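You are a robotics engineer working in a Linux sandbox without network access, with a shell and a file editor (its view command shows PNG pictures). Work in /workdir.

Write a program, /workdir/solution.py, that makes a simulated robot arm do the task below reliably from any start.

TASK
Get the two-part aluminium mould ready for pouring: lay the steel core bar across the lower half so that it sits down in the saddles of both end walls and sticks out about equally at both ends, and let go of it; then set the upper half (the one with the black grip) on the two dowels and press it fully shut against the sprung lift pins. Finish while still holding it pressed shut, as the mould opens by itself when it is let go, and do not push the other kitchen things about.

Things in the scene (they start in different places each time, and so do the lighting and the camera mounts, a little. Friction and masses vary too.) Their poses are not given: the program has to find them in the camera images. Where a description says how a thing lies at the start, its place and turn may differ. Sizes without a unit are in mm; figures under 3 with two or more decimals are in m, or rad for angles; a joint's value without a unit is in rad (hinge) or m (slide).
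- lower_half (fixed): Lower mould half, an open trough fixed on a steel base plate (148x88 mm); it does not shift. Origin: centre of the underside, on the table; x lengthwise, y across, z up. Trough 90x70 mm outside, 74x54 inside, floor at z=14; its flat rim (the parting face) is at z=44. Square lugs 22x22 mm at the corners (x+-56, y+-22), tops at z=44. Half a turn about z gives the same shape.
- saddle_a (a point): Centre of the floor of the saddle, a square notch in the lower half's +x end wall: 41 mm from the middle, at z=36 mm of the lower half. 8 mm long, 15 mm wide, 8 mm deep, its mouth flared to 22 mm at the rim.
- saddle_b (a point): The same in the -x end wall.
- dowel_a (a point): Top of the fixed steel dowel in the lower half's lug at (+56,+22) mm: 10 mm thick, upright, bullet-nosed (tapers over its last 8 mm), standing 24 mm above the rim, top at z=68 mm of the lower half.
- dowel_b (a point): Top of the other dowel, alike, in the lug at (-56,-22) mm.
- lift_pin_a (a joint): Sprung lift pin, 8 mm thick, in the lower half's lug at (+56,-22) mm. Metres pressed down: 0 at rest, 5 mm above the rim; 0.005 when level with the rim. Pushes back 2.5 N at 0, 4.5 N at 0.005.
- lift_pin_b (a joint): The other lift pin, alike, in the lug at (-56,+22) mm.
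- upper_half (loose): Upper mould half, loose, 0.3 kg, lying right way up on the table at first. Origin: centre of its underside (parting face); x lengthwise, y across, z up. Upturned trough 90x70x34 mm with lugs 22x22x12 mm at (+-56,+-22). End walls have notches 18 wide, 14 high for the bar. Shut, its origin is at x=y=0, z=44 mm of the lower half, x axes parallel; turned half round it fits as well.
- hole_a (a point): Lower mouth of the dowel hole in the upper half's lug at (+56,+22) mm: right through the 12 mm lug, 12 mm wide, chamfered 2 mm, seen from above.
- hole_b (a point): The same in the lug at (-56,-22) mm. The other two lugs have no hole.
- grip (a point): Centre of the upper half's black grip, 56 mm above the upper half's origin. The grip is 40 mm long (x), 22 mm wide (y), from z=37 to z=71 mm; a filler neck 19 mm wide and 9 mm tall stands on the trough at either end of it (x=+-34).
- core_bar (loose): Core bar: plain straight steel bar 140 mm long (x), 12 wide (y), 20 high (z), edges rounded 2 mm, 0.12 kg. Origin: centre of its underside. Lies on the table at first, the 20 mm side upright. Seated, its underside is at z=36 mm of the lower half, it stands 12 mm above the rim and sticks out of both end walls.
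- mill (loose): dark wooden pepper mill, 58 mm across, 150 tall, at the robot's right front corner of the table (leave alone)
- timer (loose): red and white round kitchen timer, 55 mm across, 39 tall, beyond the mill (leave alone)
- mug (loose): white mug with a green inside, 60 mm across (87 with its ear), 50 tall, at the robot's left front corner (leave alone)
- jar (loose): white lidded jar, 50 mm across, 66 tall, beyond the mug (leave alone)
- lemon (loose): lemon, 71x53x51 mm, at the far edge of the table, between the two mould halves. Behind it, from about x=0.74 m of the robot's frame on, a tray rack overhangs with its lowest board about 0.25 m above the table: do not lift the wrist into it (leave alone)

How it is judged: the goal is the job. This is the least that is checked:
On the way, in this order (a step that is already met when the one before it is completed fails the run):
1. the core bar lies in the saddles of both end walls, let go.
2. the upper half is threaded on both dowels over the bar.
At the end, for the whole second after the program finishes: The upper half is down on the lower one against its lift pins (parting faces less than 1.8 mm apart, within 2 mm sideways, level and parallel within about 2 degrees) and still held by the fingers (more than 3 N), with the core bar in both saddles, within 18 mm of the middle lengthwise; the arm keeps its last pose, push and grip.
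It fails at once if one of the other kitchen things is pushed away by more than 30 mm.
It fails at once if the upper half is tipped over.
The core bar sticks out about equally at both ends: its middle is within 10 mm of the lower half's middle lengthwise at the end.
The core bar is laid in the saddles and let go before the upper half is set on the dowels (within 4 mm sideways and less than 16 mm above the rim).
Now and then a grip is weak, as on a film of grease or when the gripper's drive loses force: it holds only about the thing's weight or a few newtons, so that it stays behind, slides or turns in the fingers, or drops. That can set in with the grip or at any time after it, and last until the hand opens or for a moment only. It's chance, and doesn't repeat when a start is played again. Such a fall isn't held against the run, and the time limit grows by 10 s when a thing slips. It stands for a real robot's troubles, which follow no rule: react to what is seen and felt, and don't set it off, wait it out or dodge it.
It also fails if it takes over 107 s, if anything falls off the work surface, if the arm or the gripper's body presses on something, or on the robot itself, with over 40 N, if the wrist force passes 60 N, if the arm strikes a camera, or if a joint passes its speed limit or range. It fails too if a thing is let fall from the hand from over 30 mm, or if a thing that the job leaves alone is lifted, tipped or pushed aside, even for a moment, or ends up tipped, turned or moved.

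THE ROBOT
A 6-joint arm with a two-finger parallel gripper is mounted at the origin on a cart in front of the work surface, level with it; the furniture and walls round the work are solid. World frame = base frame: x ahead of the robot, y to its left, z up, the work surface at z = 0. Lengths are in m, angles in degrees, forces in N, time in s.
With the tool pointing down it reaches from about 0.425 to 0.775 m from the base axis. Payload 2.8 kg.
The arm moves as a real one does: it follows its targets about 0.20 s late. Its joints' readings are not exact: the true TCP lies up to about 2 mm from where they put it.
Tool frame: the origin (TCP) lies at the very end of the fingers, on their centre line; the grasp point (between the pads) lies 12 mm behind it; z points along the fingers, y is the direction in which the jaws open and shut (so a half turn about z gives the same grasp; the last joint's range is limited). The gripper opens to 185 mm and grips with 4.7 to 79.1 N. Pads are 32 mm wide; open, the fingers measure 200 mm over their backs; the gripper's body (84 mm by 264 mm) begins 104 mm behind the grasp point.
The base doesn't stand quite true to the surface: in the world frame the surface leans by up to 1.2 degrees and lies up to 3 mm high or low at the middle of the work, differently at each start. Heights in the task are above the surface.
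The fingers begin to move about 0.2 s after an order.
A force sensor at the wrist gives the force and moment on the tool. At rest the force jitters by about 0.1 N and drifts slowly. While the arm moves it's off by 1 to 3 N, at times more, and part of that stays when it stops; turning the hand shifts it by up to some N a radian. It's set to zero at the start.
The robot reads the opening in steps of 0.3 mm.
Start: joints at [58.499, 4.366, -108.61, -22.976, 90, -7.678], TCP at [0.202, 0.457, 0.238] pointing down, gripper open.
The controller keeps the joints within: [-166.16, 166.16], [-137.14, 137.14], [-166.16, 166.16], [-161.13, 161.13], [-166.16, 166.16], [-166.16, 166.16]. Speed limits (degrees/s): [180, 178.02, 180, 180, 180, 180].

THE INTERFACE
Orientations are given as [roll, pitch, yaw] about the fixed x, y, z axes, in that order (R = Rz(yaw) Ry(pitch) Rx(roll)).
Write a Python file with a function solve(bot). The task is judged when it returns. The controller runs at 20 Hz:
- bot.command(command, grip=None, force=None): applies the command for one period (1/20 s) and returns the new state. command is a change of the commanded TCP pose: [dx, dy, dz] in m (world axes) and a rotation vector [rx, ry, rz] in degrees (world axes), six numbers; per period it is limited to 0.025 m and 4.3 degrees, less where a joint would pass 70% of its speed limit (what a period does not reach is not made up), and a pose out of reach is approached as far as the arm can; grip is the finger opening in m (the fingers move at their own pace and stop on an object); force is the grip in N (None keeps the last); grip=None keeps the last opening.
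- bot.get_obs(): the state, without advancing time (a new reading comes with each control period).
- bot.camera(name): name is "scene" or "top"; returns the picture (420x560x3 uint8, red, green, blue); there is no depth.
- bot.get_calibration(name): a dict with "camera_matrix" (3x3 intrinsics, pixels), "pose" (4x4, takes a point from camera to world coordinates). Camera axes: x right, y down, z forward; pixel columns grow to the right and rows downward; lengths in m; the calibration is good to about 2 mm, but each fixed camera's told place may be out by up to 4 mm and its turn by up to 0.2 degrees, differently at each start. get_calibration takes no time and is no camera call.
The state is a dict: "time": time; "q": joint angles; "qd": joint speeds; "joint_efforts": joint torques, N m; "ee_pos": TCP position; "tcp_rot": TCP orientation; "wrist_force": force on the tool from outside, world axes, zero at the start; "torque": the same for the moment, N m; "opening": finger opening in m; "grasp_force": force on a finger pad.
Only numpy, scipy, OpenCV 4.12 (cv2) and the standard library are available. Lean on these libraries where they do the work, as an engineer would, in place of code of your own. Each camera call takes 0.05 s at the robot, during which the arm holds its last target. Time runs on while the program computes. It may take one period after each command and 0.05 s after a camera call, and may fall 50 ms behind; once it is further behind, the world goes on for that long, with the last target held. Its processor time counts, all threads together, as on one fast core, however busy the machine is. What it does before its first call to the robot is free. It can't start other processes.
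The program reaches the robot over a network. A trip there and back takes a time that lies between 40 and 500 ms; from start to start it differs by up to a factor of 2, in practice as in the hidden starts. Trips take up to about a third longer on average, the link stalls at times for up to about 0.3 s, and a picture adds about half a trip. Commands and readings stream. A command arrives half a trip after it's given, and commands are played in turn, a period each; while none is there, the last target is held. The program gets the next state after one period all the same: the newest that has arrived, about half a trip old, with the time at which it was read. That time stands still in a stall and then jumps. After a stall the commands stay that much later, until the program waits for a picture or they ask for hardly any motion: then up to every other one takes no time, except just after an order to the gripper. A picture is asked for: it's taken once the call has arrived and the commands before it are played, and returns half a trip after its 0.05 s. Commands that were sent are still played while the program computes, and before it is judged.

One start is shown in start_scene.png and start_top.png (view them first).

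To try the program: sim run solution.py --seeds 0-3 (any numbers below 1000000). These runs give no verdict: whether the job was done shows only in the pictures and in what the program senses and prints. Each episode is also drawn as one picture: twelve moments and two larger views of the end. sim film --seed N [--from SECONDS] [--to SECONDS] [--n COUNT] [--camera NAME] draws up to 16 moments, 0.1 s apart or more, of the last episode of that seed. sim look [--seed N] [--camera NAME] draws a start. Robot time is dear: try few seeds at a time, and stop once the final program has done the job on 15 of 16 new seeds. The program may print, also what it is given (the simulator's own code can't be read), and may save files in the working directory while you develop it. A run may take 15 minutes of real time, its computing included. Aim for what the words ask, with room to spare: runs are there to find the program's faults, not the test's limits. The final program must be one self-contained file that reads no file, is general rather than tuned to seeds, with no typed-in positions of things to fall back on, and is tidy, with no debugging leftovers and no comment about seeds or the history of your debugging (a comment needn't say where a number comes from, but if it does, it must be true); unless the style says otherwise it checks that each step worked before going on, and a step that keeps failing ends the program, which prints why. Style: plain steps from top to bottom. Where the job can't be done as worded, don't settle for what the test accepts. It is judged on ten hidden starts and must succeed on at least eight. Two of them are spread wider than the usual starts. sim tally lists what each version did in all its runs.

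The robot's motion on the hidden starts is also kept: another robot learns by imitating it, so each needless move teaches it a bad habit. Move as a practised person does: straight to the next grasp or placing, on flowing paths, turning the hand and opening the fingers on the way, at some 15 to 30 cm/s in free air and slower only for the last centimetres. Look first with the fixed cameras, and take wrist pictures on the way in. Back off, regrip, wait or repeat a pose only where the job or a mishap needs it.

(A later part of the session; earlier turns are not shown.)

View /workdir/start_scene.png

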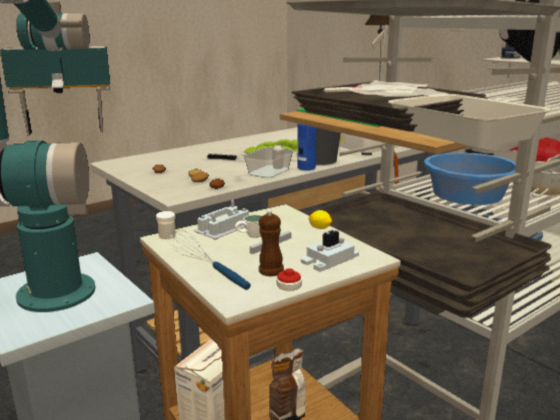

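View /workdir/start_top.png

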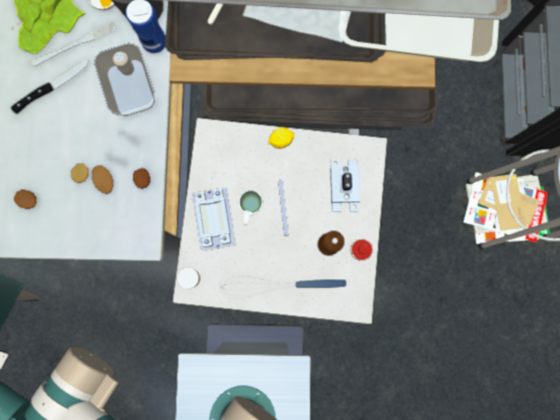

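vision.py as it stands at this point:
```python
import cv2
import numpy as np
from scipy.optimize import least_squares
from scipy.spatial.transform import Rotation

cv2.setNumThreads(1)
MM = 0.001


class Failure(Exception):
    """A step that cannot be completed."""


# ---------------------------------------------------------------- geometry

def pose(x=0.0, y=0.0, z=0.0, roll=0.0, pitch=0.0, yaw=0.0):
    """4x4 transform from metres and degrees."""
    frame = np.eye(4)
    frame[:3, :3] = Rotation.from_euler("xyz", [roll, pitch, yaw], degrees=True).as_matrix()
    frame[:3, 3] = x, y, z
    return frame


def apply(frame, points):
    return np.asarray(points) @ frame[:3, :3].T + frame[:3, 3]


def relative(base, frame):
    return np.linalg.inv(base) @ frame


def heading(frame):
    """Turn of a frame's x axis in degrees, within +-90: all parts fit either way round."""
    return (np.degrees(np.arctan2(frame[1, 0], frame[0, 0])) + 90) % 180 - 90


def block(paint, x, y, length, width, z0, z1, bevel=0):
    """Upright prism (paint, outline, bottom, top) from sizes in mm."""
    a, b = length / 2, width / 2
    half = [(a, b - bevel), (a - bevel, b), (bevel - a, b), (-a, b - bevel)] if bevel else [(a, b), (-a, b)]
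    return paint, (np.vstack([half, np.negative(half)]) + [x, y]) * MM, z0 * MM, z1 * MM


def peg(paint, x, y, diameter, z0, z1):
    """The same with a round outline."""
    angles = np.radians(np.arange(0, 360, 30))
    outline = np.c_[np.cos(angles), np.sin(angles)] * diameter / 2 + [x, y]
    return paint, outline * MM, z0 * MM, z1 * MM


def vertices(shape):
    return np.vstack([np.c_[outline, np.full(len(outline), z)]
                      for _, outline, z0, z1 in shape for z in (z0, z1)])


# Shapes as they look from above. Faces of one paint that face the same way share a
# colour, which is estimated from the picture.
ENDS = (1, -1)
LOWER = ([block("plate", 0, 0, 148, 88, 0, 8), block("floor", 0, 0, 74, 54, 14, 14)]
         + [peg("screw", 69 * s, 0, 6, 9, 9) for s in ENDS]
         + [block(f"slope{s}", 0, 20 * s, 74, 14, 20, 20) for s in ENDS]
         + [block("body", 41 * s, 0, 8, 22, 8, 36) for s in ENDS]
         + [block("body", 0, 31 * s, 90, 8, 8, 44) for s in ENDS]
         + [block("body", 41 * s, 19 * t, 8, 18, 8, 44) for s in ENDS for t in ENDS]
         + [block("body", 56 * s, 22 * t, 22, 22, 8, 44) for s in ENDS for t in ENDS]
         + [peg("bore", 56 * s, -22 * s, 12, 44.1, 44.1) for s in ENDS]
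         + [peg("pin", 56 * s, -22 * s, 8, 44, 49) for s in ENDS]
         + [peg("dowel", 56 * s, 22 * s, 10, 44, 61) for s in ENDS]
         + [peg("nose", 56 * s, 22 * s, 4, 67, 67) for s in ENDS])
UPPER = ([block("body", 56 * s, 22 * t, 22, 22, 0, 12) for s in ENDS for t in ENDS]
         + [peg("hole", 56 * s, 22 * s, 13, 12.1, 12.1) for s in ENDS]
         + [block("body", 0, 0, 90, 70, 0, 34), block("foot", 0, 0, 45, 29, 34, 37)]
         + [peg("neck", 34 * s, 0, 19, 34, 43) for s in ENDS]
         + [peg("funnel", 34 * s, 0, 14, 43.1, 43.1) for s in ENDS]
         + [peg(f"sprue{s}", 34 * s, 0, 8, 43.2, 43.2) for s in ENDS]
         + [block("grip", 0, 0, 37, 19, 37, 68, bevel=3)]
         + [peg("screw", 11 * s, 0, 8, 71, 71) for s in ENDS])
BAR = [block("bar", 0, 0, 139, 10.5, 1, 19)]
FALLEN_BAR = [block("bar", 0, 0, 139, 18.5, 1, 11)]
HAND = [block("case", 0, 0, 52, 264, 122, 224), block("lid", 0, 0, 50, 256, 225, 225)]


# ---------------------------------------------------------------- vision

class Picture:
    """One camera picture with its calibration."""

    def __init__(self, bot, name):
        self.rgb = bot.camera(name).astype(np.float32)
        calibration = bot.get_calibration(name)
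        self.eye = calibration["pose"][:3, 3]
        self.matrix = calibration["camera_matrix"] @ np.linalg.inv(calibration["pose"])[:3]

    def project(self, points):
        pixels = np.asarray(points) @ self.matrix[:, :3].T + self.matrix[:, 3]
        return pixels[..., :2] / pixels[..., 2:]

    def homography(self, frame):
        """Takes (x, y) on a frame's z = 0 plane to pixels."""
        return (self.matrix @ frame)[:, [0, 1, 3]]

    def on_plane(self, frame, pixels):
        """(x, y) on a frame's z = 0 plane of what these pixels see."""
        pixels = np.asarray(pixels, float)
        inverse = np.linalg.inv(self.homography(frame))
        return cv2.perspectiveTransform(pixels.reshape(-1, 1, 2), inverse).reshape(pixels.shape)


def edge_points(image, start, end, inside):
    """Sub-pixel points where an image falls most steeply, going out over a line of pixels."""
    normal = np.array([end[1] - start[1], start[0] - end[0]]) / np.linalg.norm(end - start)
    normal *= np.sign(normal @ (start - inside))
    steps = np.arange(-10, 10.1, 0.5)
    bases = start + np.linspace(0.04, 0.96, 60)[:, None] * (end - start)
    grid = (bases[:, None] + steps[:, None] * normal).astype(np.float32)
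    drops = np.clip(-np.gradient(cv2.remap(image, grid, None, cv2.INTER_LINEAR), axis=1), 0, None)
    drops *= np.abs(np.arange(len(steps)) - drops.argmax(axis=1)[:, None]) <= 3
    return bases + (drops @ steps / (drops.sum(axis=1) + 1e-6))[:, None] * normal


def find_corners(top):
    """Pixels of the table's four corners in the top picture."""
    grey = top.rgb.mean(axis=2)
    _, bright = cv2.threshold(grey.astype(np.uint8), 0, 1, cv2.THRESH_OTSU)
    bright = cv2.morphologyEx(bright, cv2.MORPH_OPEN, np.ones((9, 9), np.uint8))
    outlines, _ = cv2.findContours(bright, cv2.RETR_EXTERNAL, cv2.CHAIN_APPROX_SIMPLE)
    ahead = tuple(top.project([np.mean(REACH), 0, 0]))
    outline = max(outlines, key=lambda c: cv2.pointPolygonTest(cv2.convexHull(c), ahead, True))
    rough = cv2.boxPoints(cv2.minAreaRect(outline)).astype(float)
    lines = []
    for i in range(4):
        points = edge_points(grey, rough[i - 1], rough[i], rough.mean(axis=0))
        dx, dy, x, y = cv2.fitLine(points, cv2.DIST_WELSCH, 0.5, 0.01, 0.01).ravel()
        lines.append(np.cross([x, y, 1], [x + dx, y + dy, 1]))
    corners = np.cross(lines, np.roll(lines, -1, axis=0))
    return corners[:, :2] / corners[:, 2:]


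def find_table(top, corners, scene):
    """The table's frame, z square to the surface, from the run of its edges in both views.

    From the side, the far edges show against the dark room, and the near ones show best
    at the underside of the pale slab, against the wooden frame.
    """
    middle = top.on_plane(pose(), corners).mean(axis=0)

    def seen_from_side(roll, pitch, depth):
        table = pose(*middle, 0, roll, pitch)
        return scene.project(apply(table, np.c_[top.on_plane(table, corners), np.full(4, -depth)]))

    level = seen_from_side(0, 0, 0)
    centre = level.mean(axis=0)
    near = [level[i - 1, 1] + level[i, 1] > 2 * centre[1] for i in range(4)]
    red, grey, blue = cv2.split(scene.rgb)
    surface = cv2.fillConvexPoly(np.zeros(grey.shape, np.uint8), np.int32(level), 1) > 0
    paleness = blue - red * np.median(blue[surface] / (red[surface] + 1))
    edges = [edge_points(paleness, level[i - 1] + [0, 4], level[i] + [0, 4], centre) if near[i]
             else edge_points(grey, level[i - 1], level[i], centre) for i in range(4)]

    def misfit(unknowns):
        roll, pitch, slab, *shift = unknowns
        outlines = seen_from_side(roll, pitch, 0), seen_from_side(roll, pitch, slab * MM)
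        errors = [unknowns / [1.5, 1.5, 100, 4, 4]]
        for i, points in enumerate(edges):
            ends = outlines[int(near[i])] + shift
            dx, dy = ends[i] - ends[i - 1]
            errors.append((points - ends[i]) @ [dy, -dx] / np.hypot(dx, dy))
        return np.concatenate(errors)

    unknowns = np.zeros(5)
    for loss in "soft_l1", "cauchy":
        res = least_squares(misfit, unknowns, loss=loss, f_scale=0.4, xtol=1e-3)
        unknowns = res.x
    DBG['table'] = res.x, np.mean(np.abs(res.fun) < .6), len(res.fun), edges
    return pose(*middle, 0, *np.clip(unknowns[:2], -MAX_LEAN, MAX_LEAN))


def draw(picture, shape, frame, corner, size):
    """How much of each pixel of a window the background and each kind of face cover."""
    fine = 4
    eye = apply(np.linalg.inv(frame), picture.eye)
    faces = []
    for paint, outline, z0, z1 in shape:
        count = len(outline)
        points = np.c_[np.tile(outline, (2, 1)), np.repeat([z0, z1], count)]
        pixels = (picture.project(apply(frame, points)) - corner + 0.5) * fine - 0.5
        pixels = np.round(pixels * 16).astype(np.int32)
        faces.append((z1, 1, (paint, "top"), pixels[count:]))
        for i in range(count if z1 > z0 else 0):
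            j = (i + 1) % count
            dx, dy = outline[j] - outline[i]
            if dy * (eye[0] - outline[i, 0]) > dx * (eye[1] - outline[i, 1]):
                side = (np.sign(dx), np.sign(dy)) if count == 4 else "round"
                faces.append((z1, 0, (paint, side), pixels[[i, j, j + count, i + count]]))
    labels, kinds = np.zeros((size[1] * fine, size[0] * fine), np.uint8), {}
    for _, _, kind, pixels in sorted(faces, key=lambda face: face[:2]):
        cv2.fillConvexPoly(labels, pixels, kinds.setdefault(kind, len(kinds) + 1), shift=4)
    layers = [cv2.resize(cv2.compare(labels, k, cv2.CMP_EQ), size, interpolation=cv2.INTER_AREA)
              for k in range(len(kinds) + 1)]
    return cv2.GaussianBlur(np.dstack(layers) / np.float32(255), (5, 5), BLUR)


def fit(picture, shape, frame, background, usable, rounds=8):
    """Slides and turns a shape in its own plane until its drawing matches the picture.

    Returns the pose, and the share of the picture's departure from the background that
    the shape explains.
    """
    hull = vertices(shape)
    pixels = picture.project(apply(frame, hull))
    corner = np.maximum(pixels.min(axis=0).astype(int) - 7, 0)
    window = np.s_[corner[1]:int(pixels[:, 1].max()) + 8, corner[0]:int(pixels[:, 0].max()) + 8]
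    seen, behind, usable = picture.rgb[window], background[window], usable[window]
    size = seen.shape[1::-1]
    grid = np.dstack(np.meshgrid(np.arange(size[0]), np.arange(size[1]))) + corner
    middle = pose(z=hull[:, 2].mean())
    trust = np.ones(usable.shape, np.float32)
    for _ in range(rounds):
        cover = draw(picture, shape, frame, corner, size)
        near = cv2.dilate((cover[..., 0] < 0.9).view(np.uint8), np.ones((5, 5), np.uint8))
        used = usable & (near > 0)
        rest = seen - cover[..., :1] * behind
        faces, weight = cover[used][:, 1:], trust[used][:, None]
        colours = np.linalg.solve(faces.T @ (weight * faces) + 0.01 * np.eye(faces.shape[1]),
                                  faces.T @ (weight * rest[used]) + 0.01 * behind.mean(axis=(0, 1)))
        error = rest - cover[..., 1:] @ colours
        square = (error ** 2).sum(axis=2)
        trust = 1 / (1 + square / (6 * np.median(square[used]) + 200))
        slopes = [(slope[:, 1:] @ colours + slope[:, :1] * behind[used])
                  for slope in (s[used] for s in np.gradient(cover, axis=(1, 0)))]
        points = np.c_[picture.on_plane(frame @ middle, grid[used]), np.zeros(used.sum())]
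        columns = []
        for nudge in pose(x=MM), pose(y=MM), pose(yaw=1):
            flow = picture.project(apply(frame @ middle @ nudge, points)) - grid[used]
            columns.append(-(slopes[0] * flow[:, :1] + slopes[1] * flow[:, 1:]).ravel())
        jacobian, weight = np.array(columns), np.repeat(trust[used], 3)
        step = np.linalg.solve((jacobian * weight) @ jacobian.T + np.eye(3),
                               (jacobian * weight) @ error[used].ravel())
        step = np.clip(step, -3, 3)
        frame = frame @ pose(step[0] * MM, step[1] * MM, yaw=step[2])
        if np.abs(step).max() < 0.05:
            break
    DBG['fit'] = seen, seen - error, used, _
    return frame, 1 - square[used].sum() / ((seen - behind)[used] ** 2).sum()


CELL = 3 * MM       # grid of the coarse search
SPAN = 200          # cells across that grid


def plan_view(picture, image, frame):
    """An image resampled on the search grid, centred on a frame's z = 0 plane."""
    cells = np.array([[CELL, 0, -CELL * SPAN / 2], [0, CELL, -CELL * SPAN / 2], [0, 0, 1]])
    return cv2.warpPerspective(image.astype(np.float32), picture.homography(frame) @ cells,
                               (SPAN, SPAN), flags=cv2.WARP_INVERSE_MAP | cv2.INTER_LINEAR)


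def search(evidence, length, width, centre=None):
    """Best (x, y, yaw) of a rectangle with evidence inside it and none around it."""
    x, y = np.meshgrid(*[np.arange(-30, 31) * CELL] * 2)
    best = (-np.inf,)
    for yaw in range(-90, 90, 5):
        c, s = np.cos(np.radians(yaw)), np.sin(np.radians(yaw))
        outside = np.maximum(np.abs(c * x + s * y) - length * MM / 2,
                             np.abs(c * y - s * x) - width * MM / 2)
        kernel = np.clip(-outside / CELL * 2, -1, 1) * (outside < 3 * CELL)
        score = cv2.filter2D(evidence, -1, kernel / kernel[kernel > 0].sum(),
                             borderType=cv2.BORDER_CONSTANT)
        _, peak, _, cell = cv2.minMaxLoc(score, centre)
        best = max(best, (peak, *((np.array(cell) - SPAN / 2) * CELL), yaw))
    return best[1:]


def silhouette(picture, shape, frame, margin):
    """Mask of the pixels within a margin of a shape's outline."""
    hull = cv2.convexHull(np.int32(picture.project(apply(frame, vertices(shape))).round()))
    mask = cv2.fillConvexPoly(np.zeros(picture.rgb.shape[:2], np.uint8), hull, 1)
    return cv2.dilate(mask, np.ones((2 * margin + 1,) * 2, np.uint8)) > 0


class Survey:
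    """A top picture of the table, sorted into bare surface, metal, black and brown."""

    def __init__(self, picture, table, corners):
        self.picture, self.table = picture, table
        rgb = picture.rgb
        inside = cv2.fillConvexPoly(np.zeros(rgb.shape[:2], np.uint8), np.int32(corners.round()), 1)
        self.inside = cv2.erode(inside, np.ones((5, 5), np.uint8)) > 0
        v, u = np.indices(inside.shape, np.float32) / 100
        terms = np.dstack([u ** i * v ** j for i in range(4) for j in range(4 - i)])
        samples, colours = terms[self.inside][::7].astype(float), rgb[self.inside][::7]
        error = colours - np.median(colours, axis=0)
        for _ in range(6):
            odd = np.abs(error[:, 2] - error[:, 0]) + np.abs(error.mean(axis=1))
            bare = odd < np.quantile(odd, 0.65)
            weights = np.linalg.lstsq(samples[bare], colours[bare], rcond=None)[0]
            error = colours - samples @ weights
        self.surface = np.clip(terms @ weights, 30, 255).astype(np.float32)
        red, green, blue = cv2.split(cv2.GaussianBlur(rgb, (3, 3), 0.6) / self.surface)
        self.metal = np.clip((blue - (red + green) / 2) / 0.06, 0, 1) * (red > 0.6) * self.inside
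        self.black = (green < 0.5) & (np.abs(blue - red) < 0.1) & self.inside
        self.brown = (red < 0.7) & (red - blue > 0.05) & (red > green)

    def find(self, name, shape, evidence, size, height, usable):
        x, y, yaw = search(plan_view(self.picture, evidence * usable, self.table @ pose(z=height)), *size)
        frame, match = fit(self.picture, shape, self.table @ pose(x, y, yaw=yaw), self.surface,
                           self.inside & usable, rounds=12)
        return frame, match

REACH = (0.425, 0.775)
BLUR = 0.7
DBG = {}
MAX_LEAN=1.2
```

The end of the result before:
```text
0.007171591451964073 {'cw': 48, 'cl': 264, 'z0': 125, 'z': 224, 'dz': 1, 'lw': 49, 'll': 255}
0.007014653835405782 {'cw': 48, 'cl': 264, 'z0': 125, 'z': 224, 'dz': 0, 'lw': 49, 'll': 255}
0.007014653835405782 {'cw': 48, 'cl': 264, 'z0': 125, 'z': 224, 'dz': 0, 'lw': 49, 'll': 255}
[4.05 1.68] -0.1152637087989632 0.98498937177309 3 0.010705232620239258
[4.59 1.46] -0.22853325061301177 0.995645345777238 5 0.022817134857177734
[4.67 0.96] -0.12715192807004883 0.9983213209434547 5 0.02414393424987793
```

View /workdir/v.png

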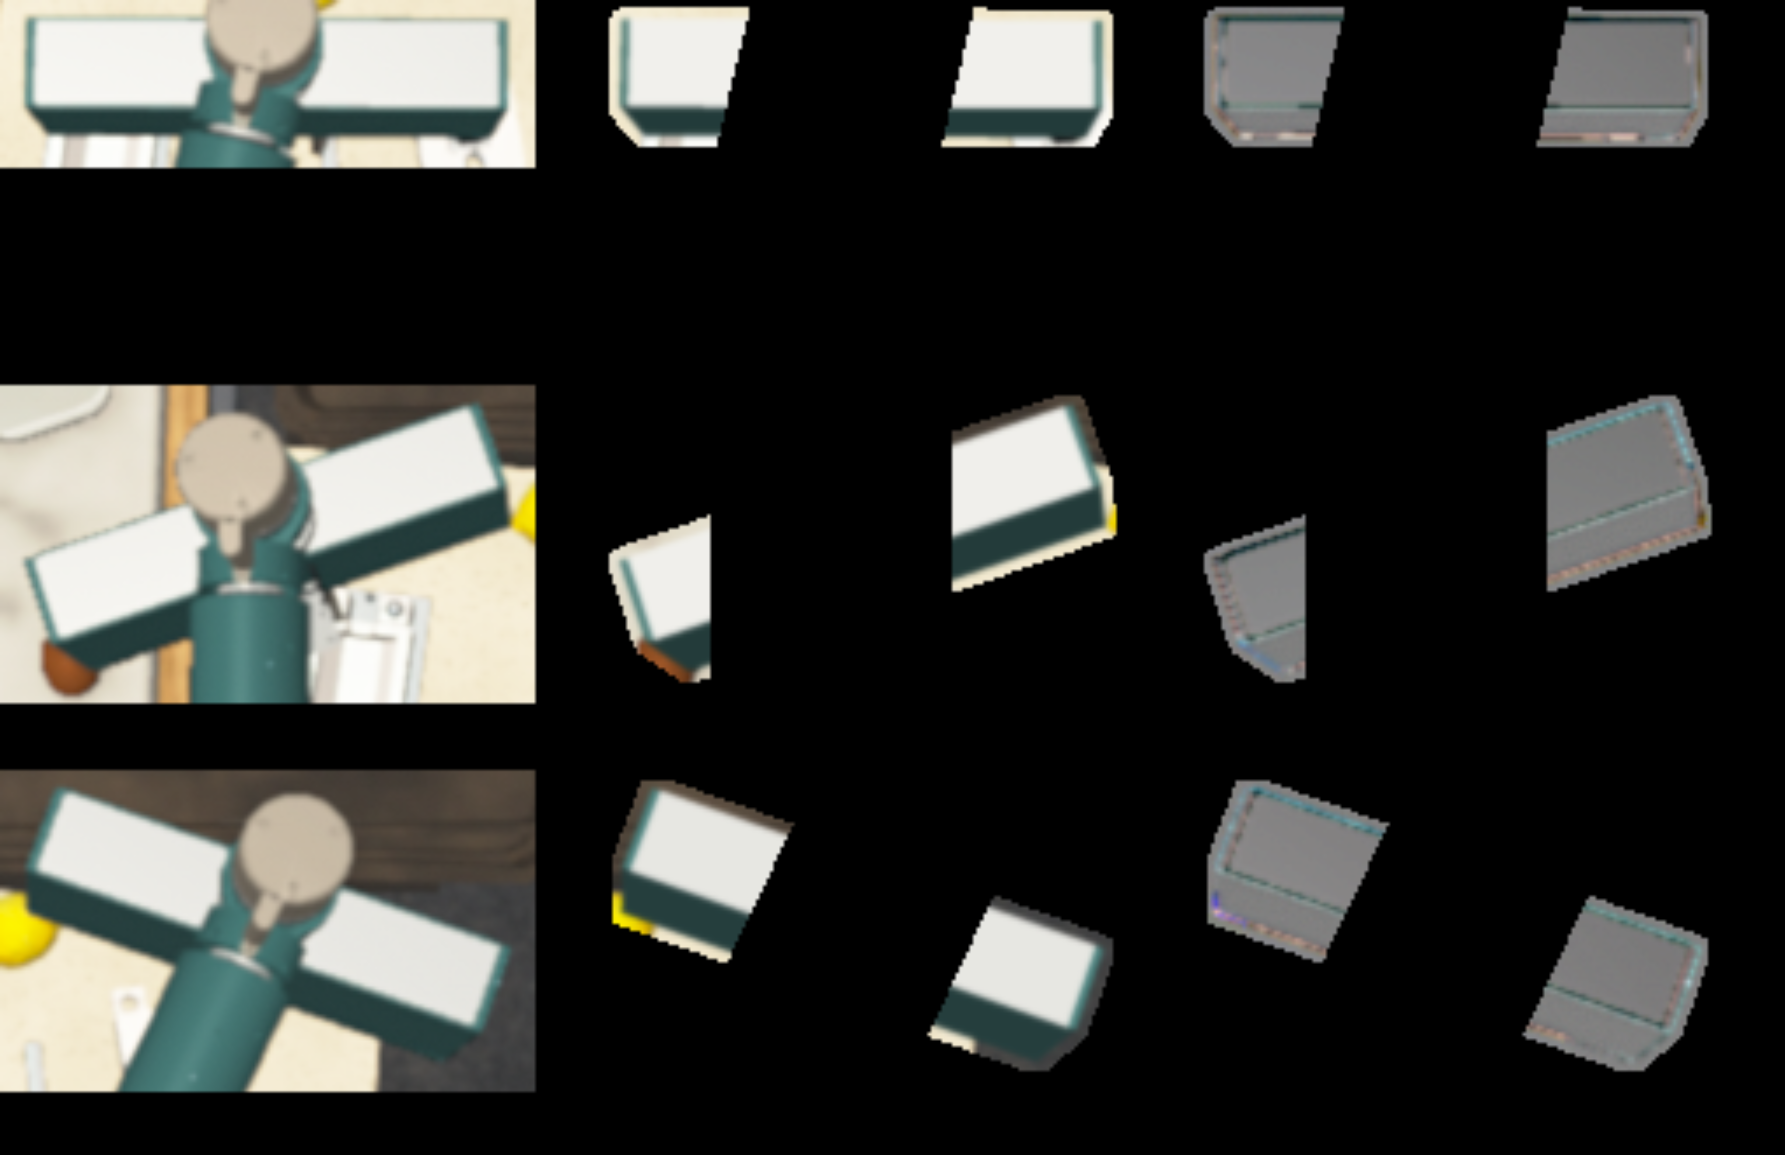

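```bash
cd /workdir; python3 - <<'E'
s=open('vision.py').read()
s=s.replace('HAND = [block("case", 0, 0, 52, 264, 122, 224), block("lid", 0, 0, 50, 256, 225, 225)]','HAND = [block("case", 0, 0, 51, 263, 128, 224), block("lid", 0, 0, 48, 255, 224.1, 224.1)]')
open('vision.py','w').write(s)
E
cat > main1.py <<'E'

PERIOD=0.05
def measured(state):
    return pose(*state["ee_pos"], *state["tcp_rot"]) @ pose(roll=180)

class Arm:
    def __init__(self, bot):
        self.bot=bot; self.state=bot.get_obs(); self.target=measured(self.state); self.grip=None; self.force=None
    @property
    def hand(self): return measured(self.state)
    def step(self, target=None):
        target=self.target if target is None else target
        turn=Rotation.from_matrix(target[:3,:3]@self.target[:3,:3].T).as_rotvec(degrees=True)
        self.state=self.bot.command(np.r_[target[:3,3]-self.target[:3,3],turn],grip=self.grip,force=self.force)
        self.target=target
    def hold(self,t):
        for _ in range(round(t/PERIOD)): self.step()
    def move(self, waypoints, end_speed=0.0, rounding=0.035):
        start=Rotation.from_matrix(self.target[:3,:3]); L=0.2
        nodes=np.array([np.r_[w[:3,3],L*(Rotation.from_matrix(w[:3,:3])*start.inv()).as_rotvec()] for w in [self.target,*waypoints]])
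        path=[nodes[:1]]; u=np.linspace(0,1,20)[:,None]
        for before,corner,after in zip(nodes,nodes[1:],nodes[2:]):
            a,b=[corner+(n-corner)*min(0.5,rounding/(np.linalg.norm(n-corner)+1e-9)) for n in (before,after)]
            path.append((1-u)**2*a+2*u*(1-u)*corner+u**2*b)
        path=np.vstack(path+[nodes[-1:]])
        arc=np.r_[0,np.cumsum(np.linalg.norm(np.diff(path,axis=0),axis=1))]
        s,ds=np.linspace(0,arc[-1],400,retstep=True)
        path=np.column_stack([np.interp(s,arc,c) for c in path.T])
        bend=np.linalg.norm(np.gradient(np.gradient(path,ds,axis=0),ds,axis=0),axis=1)
        A=0.6
        limit=np.minimum(0.28**2,1.5*A/(bend+1e-6)); limit[[0,-1]]=0,end_speed**2
        speed=np.sqrt((limit+2*A*np.abs(s-s[:,None])).min(axis=1))
        times=np.r_[0,np.cumsum(2*ds/(speed[1:]+speed[:-1]))]
        for t in np.linspace(0,times[-1],int(np.ceil(times[-1]/PERIOD))+1)[1:]:
            p=np.array([np.interp(t,times,c) for c in path.T])
            f=pose(*p[:3]); f[:3,:3]=(Rotation.from_rotvec(p[3:]/L)*start).as_matrix()
            self.step(f)
    def picture(self):
        p=Picture(self.bot,'top'); self.state=self.bot.get_obs(); return p

def calibrate(arm,first):
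    pic=arm.picture(); hand=arm.hand
    link=pose(*hand[:3,3],yaw=arm.state['q'][0])
    us=~silhouette(pic,[block('',-110,0,330,90,225,370)],link,2)
    seen,m=fit(pic,HAND,hand,first.rgb,us,15)
    print('cal',((seen-hand)[:2,3]*1000).round(1),round(heading(relative(hand,seen)),2),round(m,3),'target-hand',((arm.target-hand)[:3,3]*1000).round(2),arm.state['opening'],arm.state['grasp_force'])
    return pose(*(hand-seen)[:2,3])

def at(f,z):
    f=f.copy();f[2,3]=z;return f

def solve(bot):
    top,scene=Picture(bot,'top'),Picture(bot,'scene')
    corners=find_corners(top);table=find_table(top,corners,scene);S=Survey(top,table,corners);us=np.ones_like(S.inside)
    x,y,_=search(plan_view(top,S.black&~S.brown,table@pose(z=.06)),42,24)
    near=silhouette(top,[peg('',0,0,170,0,40)],table@pose(x,y),0)
    upper,m=S.find('',UPPER,np.maximum(S.metal,S.black)*near,(128,68),.03,us); us=us&~silhouette(top,UPPER,upper,1)
    lower,m=S.find('',LOWER,S.metal,(148,88),.01,us); us=us&~silhouette(top,LOWER,lower,1)
    bar,m=S.find('',BAR,S.metal,(140,14),.012,us)
    print(DBG['table'][0].round(2))
    arm=Arm(bot); arm.grip=.038; arm.force=12
    g=bar@pose(z=.007)
    arm.move([g@pose(z=.1),g]); arm.grip=0; arm.hold(.45)
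    C=calibrate(arm,top)
    dx=relative(C@bar,arm.hand)[0,3]; dz=relative(bar,arm.target)[2,3]
    seat=C@lower@pose(dx,0,.036+dz)
    arm.move([arm.target@pose(z=.088),seat@pose(z=.052),seat@pose(z=.012)],end_speed=.015,rounding=.02)
    MARK('bar',seat)
    def descend(goal,speed,thr,depth):
        z=relative(goal,arm.target)[2,3]
        F=[]
        while z>-depth:
            z-=speed(z)*PERIOD; arm.step(goal@pose(z=z)); F.append(arm.state['wrist_force'])
            if len(F)>14 and F[-1][2]-np.median(F[8:14],axis=0)[2]>thr: break
    descend(seat,lambda z:.008,5,.012)
    arm.hold(.8); MARK(None,None)
    arm.grip=.03; arm.hold(.3)
    C2=calibrate(arm,top)
    g=C@upper@pose(z=.046)
    arm.move([seat@pose(z=.055),g@pose(z=.055),g]) ; arm.grip=0; arm.force=20; arm.hold(.45)
    C3=calibrate(arm,top)
    dx=relative(C3@upper,arm.hand)[0,3]; dz=relative(upper,arm.target)[2,3]
    shut=C2@lower@pose(dx,0,.044+dz)
    arm.move([arm.target@pose(z=.092),shut@pose(z=.048),shut@pose(z=.032)],end_speed=.015,rounding=.02)
    MARK('upper',shut)
    descend(shut,lambda z:.015 if z>.008 else .005,20,.012)
    arm.hold(1.); MARK(None,None)
E
cat > harness.py <<'E'

import pickle as _pk, time as _tm, os as _os
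_M={'f':None}
def MARK(n,f):
    _M['f']=f
    if n: print('--',n)
_solve=solve
class _Bot:
    def __init__(s,b): s.b=b; s.log=[]; s.pics=[]; s.cmd=np.zeros(3); s.p0=None
    def get_obs(s): return s.b.get_obs()
    def get_calibration(s,n): return s.b.get_calibration(n)
    def camera(s,n):
        im=s.b.camera(n); s.pics.append({n:im,n+'_cal':s.b.get_calibration(n),'obs':s.b.get_obs()}); return im
    def command(s,c,grip=None,force=None):
        if s.p0 is None: s.p0=s.b.get_obs()['ee_pos']
        o=s.b.command(c,grip=grip,force=force); s.cmd=s.cmd+np.asarray(c)[:3]
        s.log.append((s.p0+s.cmd,grip,force,o))
        f=_M['f']
        if f is not None and len(s.log)%2==0:
            T=np.linalg.inv(f)
            print('%.2f'%o['time'],(apply(T,s.p0+s.cmd)*1000).round(1),(apply(T,o['ee_pos'])*1000).round(1),o['wrist_force'].round(1),o['torque'].round(2),round(o['opening']*1000,1),round(o['grasp_force'],1))
        return o
def solve(bot):
    np.set_printoptions(suppress=True,linewidth=200)
    b=_Bot(bot)
    try: _solve(b)
    finally:
        _os.makedirs('logs',exist_ok=True); f='logs/t%d.pkl'%_tm.time_ns(); print(f); _pk.dump((b.log,b.pics),open(f,'wb'))
E
cat > ren.py <<'E'
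import re,os,sys
for s,f in re.findall(r'seed (\d+): .*?(logs/t\d+.pkl)',open('run.log').read(),re.S):
    if os.path.exists(f): os.rename(f,'logs/%s%03d.pkl'%(sys.argv[1],int(s)))
E
cat vision.py main1.py harness.py > dev.py; sim run dev.py --seeds 0-1 --film > run.log; python3 ren.py a; cat run.log
```

```text
seed 0: ran (21.77 s, 0.37 s of it while the program computed)
  peaks (forces smoothed over 0.04 s; joint_speed as a share of its limit): {'wrist_N': 36.0, 'joint_speed': 0.24}
  printed:
    [ 0.76  0.27 15.26 -0.49 -1.48]
    cal [4.1 0.9] -0.15 0.987 target-hand [-1.15  1.05 -2.14] 0.011856 12.000491917133331
    -- bar
    7.23 [ 0.   0.  11.6] [ -2.1 -13.9  48. ] [ 4.2 -2.9 -0.6] [-0.09 -0.15 -0.05] 11.9 12.0
    7.33 [ 0.   0.  10.8] [ 0.  -6.1 40.7] [ 4.5 -4.  -0.5] [-0.12 -0.17 -0.07] 11.9 12.0
    7.44 [ 0.  0. 10.] [ 1.9 -2.5 29.8] [ 4.3 -3.6 -1.3] [-0.16 -0.2  -0.05] 11.9 12.0
    7.53 [0.  0.  9.2] [ 1.  -1.6 20.8] [ 4.5 -4.2 -1.8] [-0.19 -0.17 -0.05] 11.9 12.0
    7.63 [0.  0.  8.4] [ 0.3 -1.1 15.1] [ 4.2 -4.5 -1.6] [-0.18 -0.15 -0.06] 11.9 12.0
    7.74 [0.  0.  7.6] [ 0.5 -0.6 12.9] [ 4.3 -4.4 -1. ] [-0.17 -0.18 -0.06] 11.9 12.0
    7.84 [0.  0.  6.8] [ 0.6 -0.2 11.8] [ 4.5 -4.5 -0.8] [-0.18 -0.17 -0.06] 11.9 12.0
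    7.94 [0. 0. 6.] [ 0.5 -0.  10.7] [ 4.3 -4.4 -0.8] [-0.19 -0.17 -0.05] 11.9 12.0
    8.04 [0.  0.  5.2] [0.3 0.1 9.6] [ 4.3 -4.4 -1. ] [-0.19 -0.17 -0.06] 11.9 12.0
    8.14 [0.  0.  4.4] [0.2 0.1 8.6] [ 4.3 -4.6 -0.8] [-0.19 -0.17 -0.05] 11.9 12.0
    8.23 [0.  0.  3.6] [0.2 0.1 7.7] [ 4.4 -4.6 -0.7] [-0.2  -0.16 -0.05] 11.9 12.0
    8.34 [0.  0.  2.8] [0.1 0.2 6.8] [ 4.2 -4.7 -0.5] [-0.2  -0.16 -0.06] 11.9 12.0
    8.44 [0. 0. 2.] [0.1 0.2 6. ] [ 4.1 -4.6 -0.8] [-0.19 -0.17 -0.05] 11.9 12.0
    8.54 [0.  0.  1.2] [0.1 0.1 5.1] [ 4.5 -4.5 -0.9] [-0.19 -0.16 -0.06] 11.9 12.0
    8.64 [0.  0.  0.4] [0.1 0.1 4.3] [ 4.3 -4.9 -1. ] [-0.2  -0.16 -0.05] 11.9 12.0
    8.73 [-0.   0.  -0.4] [0.1 0.2 3.6] [ 4.6 -4.6 -0.8] [-0.19 -0.16 -0.06] 11.9 12.0
    8.82 [-0.   0.  -1.2] [0.  0.2 2.8] [ 4.3 -4.5 -1.1] [-0.18 -0.17 -0.06] 11.9 12.0
    8.94 [ 0.  0. -2.] [0.1 0.1 1.9] [ 3.6 -4.7  0.4] [-0.21 -0.12 -0.06] 11.9 12.0
    9.04 [-0.   0.  -2.8] [0.8 0.2 1.8] [ 3.2 -4.8  5.7] [-0.2   0.05 -0.05] 11.9 12.0
    9.14 [-0.   0.  -2.8] [1.4 0.3 1.8] [ 2.5 -4.6 10.5] [-0.17  0.4  -0.06] 11.9 12.0
    9.23 [-0.   0.  -2.8] [2.1 0.4 1.8] [ 1.8 -4.7 13.9] [-0.16  0.58 -0.04] 11.9 12.0
    9.32 [-0.   0.  -2.8] [2.7 0.5 1.8] [ 1.4 -4.6 17.3] [-0.15  0.67 -0.04] 11.9 12.0
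    9.43 [-0.   0.  -2.8] [3.3 0.6 1.7] [ 1.1 -4.7 20.6] [-0.14  0.77 -0.04] 11.9 12.0
    9.52 [-0.   0.  -2.8] [3.6 0.6 1.7] [ 0.9 -4.7 21.1] [-0.15  0.78 -0.04] 11.9 12.0
    9.63 [-0.   0.  -2.8] [3.7 0.6 1.7] [ 0.6 -4.7 21.5] [-0.14  0.87 -0.04] 11.9 12.0
    9.73 [-0.   0.  -2.8] [3.7 0.7 1.7] [ 0.4 -4.7 21.4] [-0.17  0.84 -0.03] 11.9 12.0
    9.83 [-0.   0.  -2.8] [3.7 0.6 1.7] [ 0.3 -4.9 21.8] [-0.15  0.88 -0.04] 11.9 12.0
    cal [5.  1.9] -0.17 0.982 target-hand [-0.77 -0.2  -0.7 ] 0.029952 0.0
    cal [4.5 0.6] -0.18 0.991 target-hand [-1.19  0.16 -1.98] 0.02184 19.983733892440796
    -- upper
    15.59 [ 0.   0.  30.5] [  5.4 -24.4  47.1] [ 4.5 -4.1 -2.4] [-0.07 -0.16 -0.06] 21.8 20.0
    15.71 [ 0.  0. 29.] [  2.9 -10.5  46.4] [ 4.6 -3.5 -1.5] [-0.04 -0.15 -0.06] 21.8 20.0
    15.78 [ 0.   0.  27.5] [ 2.4 -5.8 43.9] [ 4.9 -3.5 -1.9] [-0.09 -0.19 -0.07] 21.8 20.0
    15.91 [-0.  0. 26.] [ 0.4 -2.5 35.9] [ 4.5 -3.9 -3.8] [-0.16 -0.15 -0.05] 21.8 20.0
    16.01 [-0.   0.  24.5] [-0.  -1.5 32.2] [ 4.1 -4.4 -2.9] [-0.18 -0.16 -0.06] 21.8 20.0
    16.10 [ 0.  0. 23.] [ 0.2 -1.  30.6] [ 4.6 -4.5 -2.7] [-0.18 -0.16 -0.06] 21.8 20.0
    16.20 [-0.   0.  21.5] [ 0.3 -0.6 29. ] [ 4.4 -4.8 -3. ] [-0.19 -0.17 -0.06] 21.8 20.0
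    16.30 [ 0.  0. 20.] [ 0.2 -0.3 27.4] [ 4.4 -4.8 -2.9] [-0.2  -0.15 -0.06] 21.8 20.0
    16.38 [ 0.   0.  18.5] [ 0.2 -0.1 26.1] [ 4.1 -4.7 -2.8] [-0.2  -0.16 -0.06] 21.8 20.0
    16.49 [ 0.  0. 17.] [ 0.1 -0.  24.3] [ 4.5 -4.5 -2.8] [-0.19 -0.17 -0.05] 21.8 20.0
    16.60 [ 0.   0.  15.5] [ 0.1  0.1 22.7] [ 4.3 -4.6 -2.7] [-0.18 -0.17 -0.07] 21.8 20.0
    16.69 [ 0.  0. 14.] [ 0.   0.1 21.4] [ 4.  -4.3 -2.9] [-0.21 -0.15 -0.06] 21.8 20.0
    16.80 [ 0.   0.  12.5] [ 0.1  0.1 20.1] [ 4.5 -4.5 -2.7] [-0.2  -0.16 -0.06] 21.8 20.0
    16.90 [ 0.  0. 11.] [ 0.1  0.1 18.8] [ 4.7 -4.6 -2.7] [-0.18 -0.17 -0.05] 21.8 20.0
    16.98 [0.  0.  9.5] [ 0.1  0.2 17.6] [ 4.5 -4.3 -2.5] [-0.1  -0.14 -0.03] 21.8 20.0
    17.10 [0. 0. 8.] [ 0.   0.3 15.7] [ 4.4 -4.  -2.5] [-0.06 -0.13 -0.03] 21.8 20.0
    17.21 [-0.   0.   7.5] [ 0.   0.2 14.1] [ 4.2 -4.  -2.9] [-0.03 -0.1  -0.03] 21.8 20.0
    17.28 [-0.  0.  7.] [ 0.   0.3 13. ] [ 4.1 -3.8 -2.7] [-0.   -0.09 -0.02] 21.8 20.0
    17.39 [-0.   0.   6.5] [ 0.   0.3 11.4] [ 4.2 -4.  -2.7] [ 0.03 -0.08 -0.02] 21.8 20.0
    17.51 [0. 0. 6.] [0.  0.2 9.7] [ 4. -4. -3.] [ 0.03 -0.07 -0.01] 21.8 20.0
    17.61 [-0.   0.   5.5] [-0.1  0.2  8.5] [ 3.9 -3.5 -3. ] [ 0.04 -0.07 -0.  ] 21.8 20.0
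    17.70 [0. 0. 5.] [-0.   0.2  7.9] [ 3.7 -3.5 -2.8] [ 0.11 -0.04  0.01] 21.8 20.0
    17.80 [-0.   0.   4.5] [0.  0.3 7.4] [ 3.7 -3.  -2.5] [0.2  0.01 0.02] 21.8 20.0
    17.90 [-0.  0.  4.] [0.  0.2 6.9] [ 3.7 -2.9 -2.6] [0.24 0.   0.04] 21.8 20.0
    18.00 [0.  0.  3.5] [0.1 0.2 6.4] [ 2.7 -2.6 -0.9] [0.28 0.15 0.07] 21.8 20.0
    18.10 [-0.  0.  3.] [0.3 0.3 6.2] [ 1.5 -3.   2.3] [0.31 0.67 0.12] 21.8 20.0
    18.20 [-0.   0.   2.5] [0.4 0.4 5.8] [ 1.2 -3.1  2.6] [0.3  0.74 0.12] 21.8 20.0
    18.30 [-0.  0.  2.] [0.3 0.4 5.3] [ 1.7 -3.   3.3] [0.32 0.66 0.11] 21.8 20.0
    18.39 [-0.   0.   1.5] [0.3 0.4 4.8] [ 1.6 -3.   3.8] [0.34 0.63 0.11] 21.8 20.0
    18.51 [-0.  0.  1.] [0.3 0.4 4.2] [ 1.6 -2.7  4.2] [0.38 0.59 0.11] 21.8 20.0
    18.61 [-0.   0.   0.5] [0.4 0.4 3.7] [ 1.7 -2.7  4.6] [0.39 0.56 0.11] 21.8 20.0
    18.69 [-0.  0. -0.] [0.4 0.4 3.2] [ 1.8 -2.6  4.8] [0.42 0.54 0.12] 21.8 20.0
    18.80 [-0.   0.  -0.5] [0.3 0.4 2.7] [ 2.  -2.4  5.2] [0.44 0.5  0.12] 21.8 20.0
    18.91 [-0.  0. -1.] [0.3 0.4 2.1] [ 2.  -2.5  5.7] [0.47 0.56 0.12] 21.8 20.0
    19.01 [-0.   0.  -1.5] [0.4 0.3 1.7] [ 1.4 -2.5  5.9] [0.49 0.65 0.12] 21.8 20.0
    19.10 [-0.  0. -2.] [0.4 0.4 1.3] [-3.6 -2.1 12.7] [0.58 1.82 0.2 ] 21.8 20.0
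    19.20 [-0.   0.  -2.5] [0.5 0.4 1.3] [-8.  -1.1 18. ] [0.76 2.9  0.24] 21.8 20.0
    19.31 [-0.   0.  -2.5] [0.7 0.6 1.3] [-13.7  -1.7  25.1] [0.56 4.33 0.17] 21.8 20.0
    19.40 [-0.   0.  -2.5] [0.8 0.7 1.2] [-15.9  -2.1  28.5] [0.42 4.82 0.19] 21.8 20.0
    19.50 [-0.   0.  -2.5] [1.1 0.7 1.1] [-14.7  -2.5  27.9] [0.3  4.4  0.22] 21.8 20.0
    19.59 [-0.   0.  -2.5] [1.4 0.7 1. ] [-13.5  -3.1  28.1] [0.12 4.15 0.2 ] 21.8 20.0
    19.69 [-0.   0.  -2.5] [1.7 0.7 0.9] [-13.   -3.5  28.3] [0.05 4.04 0.2 ] 21.8 20.0
    19.80 [-0.   0.  -2.5] [1.7 0.7 0.8] [-13.9  -3.3  30.1] [0.03 4.28 0.19] 21.8 20.0
    19.90 [-0.   0.  -2.5] [1.8 0.7 0.8] [-15.   -3.6  30.5] [0.01 4.46 0.2 ] 21.8 20.0
    20.01 [-0.   0.  -2.5] [1.8 0.7 0.8] [-15.   -3.6  30.5] [0.   4.48 0.18] 21.8 20.0
    20.11 [-0.   0.  -2.5] [1.8 0.7 0.8] [-14.8  -3.7  30.6] [0.01 4.48 0.18] 21.8 20.0
    20.20 [-0.   0.  -2.5] [1.8 0.7 0.8] [-14.8  -3.7  30.7] [0.01 4.49 0.18] 21.8 20.0
    logs/t1799213671718221189.pkl
seed 1: ran (21.6 s, 0.4 s of it while the program computed)
  peaks (forces smoothed over 0.04 s; joint_speed as a share of its limit): {'wrist_N': 39.49, 'joint_speed': 0.3}
  printed:
    [ 0.08  0.92 16.41  2.65 -0.01]
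    cal [-1.4  5. ] -0.11 0.985 target-hand [-1.35  0.54 -2.56] 0.011856 12.002529948949814
    -- bar
    7.18 [ 0.   0.  11.6] [-1.6 10.2 46.7] [-3.7 -0.8 -1.3] [-0.09  0.01 -0.  ] 11.9 12.0
    7.28 [ 0.   0.  10.8] [-1.2  5.7 37.5] [-3.1 -1.5 -1.5] [-0.07  0.02 -0.01] 11.9 12.0
    7.38 [ 0.  0. 10.] [ 0.3  2.4 27.2] [-3.4 -0.9 -1.6] [-0.04 -0.01 -0.01] 11.9 12.0
    7.47 [0.  0.  9.2] [ 1.4  0.7 19.7] [-2.6 -0.8 -1. ] [-0.05 -0.05 -0.  ] 11.9 12.0
    7.57 [0.  0.  8.4] [ 1.   0.5 15.3] [-3.3 -0.7 -1.8] [-0.03 -0.01 -0.01] 11.9 12.0
    7.67 [0.  0.  7.6] [ 0.9  0.4 13.2] [-2.9 -0.9 -1.3] [-0.02 -0.01 -0.02] 11.9 12.0
    7.78 [0.  0.  6.8] [ 0.9  0.2 12.1] [-3.  -0.9 -1. ] [-0.02 -0.02 -0.01] 11.9 12.0
    7.88 [0. 0. 6.] [ 0.7  0.2 10.9] [-2.9 -0.6 -1.2] [-0.03 -0.   -0.02] 11.9 12.0
    7.97 [0.  0.  5.2] [0.5 0.2 9.9] [-2.8 -0.7 -1. ] [-0.02 -0.   -0.01] 11.9 12.0
    8.07 [0.  0.  4.4] [0.4 0.2 8.9] [-3.2 -0.4 -1. ] [-0.02 -0.   -0.01] 11.9 12.0
    8.18 [0.  0.  3.6] [0.4 0.2 8. ] [-2.8 -0.5 -1.2] [-0.01 -0.01 -0.01] 11.9 12.0
    8.28 [0.  0.  2.8] [0.3 0.2 7.1] [-3.2 -0.5 -1.1] [-0.02 -0.   -0.02] 11.9 12.0
    8.38 [0. 0. 2.] [0.3 0.3 6.2] [-3.1 -0.6 -0.9] [-0.02  0.   -0.01] 11.9 12.0
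    8.48 [0.  0.  1.2] [0.3 0.2 5.4] [-2.9 -0.5 -1.3] [-0.01 -0.01 -0.02] 11.9 12.0
    8.57 [0.  0.  0.4] [0.3 0.3 4.7] [-3.1 -0.6 -1.2] [-0.02 -0.   -0.01] 11.9 12.0
    8.68 [ 0.   0.  -0.4] [0.3 0.3 3.9] [-3.1 -0.6 -1.2] [-0.01 -0.01 -0.02] 11.9 12.0
    8.78 [ 0.   0.  -1.2] [0.3 0.3 3. ] [-3.  -0.5 -1.2] [-0.03 -0.01 -0.01] 11.9 12.0
    8.88 [ 0.  0. -2.] [ 0.6 -0.   2.7] [-3.9 -0.4  3.5] [ 0.05  0.18 -0.01] 11.9 12.0
    8.97 [ 0.   0.  -2.4] [ 1.1 -0.4  2.8] [-4.5 -0.3  7.4] [ 0.06  0.38 -0.01] 11.9 12.0
    9.07 [ 0.   0.  -2.4] [ 1.5 -0.8  2.7] [-4.8 -0.3 10.9] [ 0.05  0.6  -0.01] 11.9 12.0
    9.18 [ 0.   0.  -2.4] [ 2.1 -1.2  2.7] [-5.1 -0.2 14.2] [ 0.07  0.73 -0.01] 11.9 12.0
    9.28 [ 0.   0.  -2.4] [ 2.5 -1.6  2.6] [-5.3  0.1 16.8] [ 0.08  0.76 -0.01] 11.9 12.0
    9.37 [ 0.   0.  -2.4] [ 2.7 -1.8  2.6] [-5.7 -0.  18.2] [ 0.11  0.83 -0.  ] 11.9 12.0
    9.48 [ 0.   0.  -2.4] [ 2.9 -1.9  2.6] [-6.1  0.1 18.7] [ 0.09  0.9  -0.01] 11.9 12.0
    9.58 [ 0.   0.  -2.4] [ 2.9 -2.   2.6] [-6.2 -0.  18.7] [ 0.09  0.88 -0.01] 11.9 12.0
    9.68 [ 0.   0.  -2.4] [ 2.9 -2.   2.6] [-6.2  0.2 18.9] [ 0.12  0.96 -0.01] 11.9 12.0
    cal [-0.8  4.5] -0.11 0.988 target-hand [-0.93 -0.04 -1.1 ] 0.029952 0.0
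    cal [-1.1  5.4] -0.1 0.99 target-hand [-1.59 -0.12 -2.63] 0.02184 19.985467493534088
    -- upper
    15.61 [ 0.   0.  30.5] [ 7.5 20.4 48.9] [-3.  -1.9 -3.1] [-0.2  -0.04 -0.01] 21.8 20.0
    15.70 [ 0.  0. 29.] [ 3.  10.9 45.3] [-3.8 -2.2 -4. ] [-0.16  0.07 -0.01] 21.8 20.0
    15.80 [ 0.   0.  27.5] [ 1.8  4.9 40.3] [-3.  -1.2 -4.2] [-0.11 -0.   -0.02] 21.8 20.0
    15.90 [ 0.  0. 26.] [ 2.4  1.6 37. ] [-2.6 -1.  -3.8] [-0.08 -0.05 -0.01] 21.8 20.0
    16.00 [ 0.   0.  24.5] [ 1.9  1.  33.8] [-2.9 -1.1 -3.5] [-0.02 -0.03 -0.01] 21.8 20.0
    16.11 [ 0.  0. 23.] [ 1.2  0.9 31.1] [-3.3 -1.  -3.6] [-0.02  0.   -0.  ] 21.8 20.0
    16.18 [ 0.   0.  21.5] [ 1.   0.7 29.8] [-3.2 -0.4 -3.4] [-0.03 -0.01 -0.01] 21.8 20.0
    16.31 [ 0.  0. 20.] [ 0.7  0.5 27.6] [-2.9 -0.3 -3.4] [-0.02 -0.01 -0.01] 21.8 20.0
    16.41 [ 0.   0.  18.5] [ 0.5  0.4 26. ] [-3.  -0.7 -3.4] [-0.03  0.   -0.02] 21.8 20.0
    16.51 [-0.  0. 17.] [ 0.5  0.3 24.4] [-3.2 -0.9 -3.5] [-0.08  0.02 -0.01] 21.8 20.0
    16.60 [-0.   0.  15.5] [ 0.3 -0.1 23.1] [-3.6 -1.9 -2.7] [-0.41  0.15 -0.01] 21.8 20.0
    16.71 [ 0. -0. 14.] [ 0.1 -0.3 21.4] [-4.  -2.8 -2.5] [-0.68  0.26  0.  ] 21.8 20.0
    16.81 [-0.  -0.  12.5] [-0.1 -0.5 19.9] [-4.6 -3.7 -2. ] [-0.99  0.43 -0.  ] 21.8 20.0
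    16.91 [-0. -0. 11.] [-0.2 -0.6 18.3] [-4.7 -5.1 -2.8] [-1.33  0.54  0.01] 21.8 20.0
    17.00 [-0.  -0.   9.5] [-0.3 -0.6 16.9] [-4.8 -5.6 -2.3] [-1.54  0.55  0.03] 21.8 20.0
    17.10 [-0. -0.  8.] [-0.3 -0.7 15.4] [-4.9 -5.6 -2.5] [-1.56  0.56  0.02] 21.8 20.0
    17.20 [-0.  -0.   7.5] [-0.3 -0.7 13.9] [-4.9 -5.9 -2.6] [-1.65  0.58  0.04] 21.8 20.0
    17.31 [-0. -0.  7.] [-0.3 -0.8 12.4] [-4.7 -5.9 -2.7] [-1.61  0.56  0.04] 21.8 20.0
    17.41 [-0.  -0.   6.5] [-0.3 -0.7 10.8] [-5.1 -6.3 -2.6] [-1.68  0.58  0.04] 21.8 20.0
    17.49 [-0. -0.  6.] [-0.3 -0.7  9.7] [-4.7 -6.5 -2.5] [-1.76  0.56  0.04] 21.8 20.0
    17.59 [-0.  -0.   5.5] [-0.3 -0.8  8.8] [-4.7 -6.  -2.5] [-1.67  0.52  0.06] 21.8 20.0
    17.70 [-0. -0.  5.] [-0.2 -0.8  8.3] [-6.6 -5.5  0. ] [-1.56  0.97  0.05] 21.8 20.0
    17.81 [-0.  -0.   4.5] [-0.1 -0.9  8. ] [-7.9 -4.9  2.7] [-1.33  1.45  0.03] 21.8 20.0
    17.90 [-0. -0.  4.] [-0.1 -0.9  7.7] [-8.  -4.9  2.9] [-1.35  1.54  0.03] 21.8 20.0
    18.01 [0.  0.  3.5] [-0.1 -1.   7.2] [-8.4 -4.8  3.3] [-1.31  1.6   0.02] 21.8 20.0
    18.11 [0. 0. 3.] [-0.1 -1.   6.8] [-8.3 -4.7  3.7] [-1.26  1.61  0.02] 21.8 20.0
    18.20 [0.  0.  2.5] [-0.  -1.   6.3] [-8.3 -4.8  4.1] [-1.26  1.63  0.02] 21.8 20.0
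    18.30 [0. 0. 2.] [ 0.  -1.   5.9] [-8.2 -4.6  4.3] [-1.23  1.6   0.04] 21.8 20.0
    18.41 [0.  0.  1.5] [ 0.1 -1.1  5.5] [-8.5 -4.9  4.8] [-1.24  1.69  0.04] 21.8 20.0
    18.50 [0. 0. 1.] [ 0.1 -1.1  5.1] [-8.8 -4.7  5.2] [-1.21  1.71  0.03] 21.8 20.0
    18.60 [0.  0.  0.5] [ 0.1 -1.1  4.7] [-8.9 -4.5  5.4] [-1.2   1.74  0.03] 21.8 20.0
    18.71 [ 0.  0. -0.] [ 0.2 -1.2  4.2] [-8.9 -4.7  5.7] [-1.14  1.76  0.04] 21.8 20.0
    18.81 [ 0.   0.  -0.5] [ 0.3 -1.2  3.8] [-8.6 -4.   6.2] [-1.04  1.75  0.04] 21.8 20.0
    18.91 [ 0.  0. -1.] [ 0.3 -1.4  3.6] [-14.1  -4.   12.4] [-0.7   3.03  0.13] 21.8 20.0
    19.00 [ 0.   0.  -1.5] [ 0.3 -1.5  3.6] [-16.6  -2.5  15.7] [-0.25  3.56  0.14] 21.8 20.0
    19.11 [ 0.   0.  -1.8] [ 0.4 -1.7  3.5] [-21.3  -1.4  21.1] [0.09 4.6  0.12] 21.8 20.0
    19.20 [ 0.   0.  -1.8] [ 0.4 -1.7  3.5] [-24.2  -0.3  24.1] [0.34 5.22 0.12] 21.8 20.0
    19.31 [ 0.   0.  -1.8] [ 0.4 -1.8  3.4] [-28.8   1.6  30.5] [0.81 6.41 0.2 ] 21.8 20.0
    19.40 [ 0.   0.  -1.8] [ 0.7 -1.8  3.2] [-25.4   3.7  28.9] [1.36 5.56 0.2 ] 21.8 20.0
    19.50 [ 0.   0.  -1.8] [ 0.9 -1.9  3. ] [-24.3   5.1  28.8] [1.65 5.16 0.19] 21.8 20.0
    19.61 [ 0.   0.  -1.8] [ 0.9 -1.9  3. ] [-25.5   5.9  30.4] [1.87 5.49 0.19] 21.8 20.0
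    19.71 [ 0.   0.  -1.8] [ 0.9 -1.9  3. ] [-25.8   6.   30.7] [1.89 5.55 0.19] 21.8 20.0
    19.81 [ 0.   0.  -1.8] [ 0.9 -1.9  3. ] [-25.9   5.9  30.8] [1.9  5.59 0.18] 21.8 20.0
    19.91 [ 0.   0.  -1.8] [ 0.9 -1.9  3. ] [-25.9   5.9  30.7] [1.91 5.59 0.2 ] 21.8 20.0
    20.01 [ 0.   0.  -1.8] [ 0.9 -1.9  3. ] [-25.9   6.2  30.8] [1.92 5.59 0.2 ] 21.8 20.0
    logs/t1799213671773692508.pkl
seed 0 drawn, picture: /workdir/pics/film_35_0.png
seed 1 drawn, picture: /workdir/pics/film_35_1.png
2 run
```

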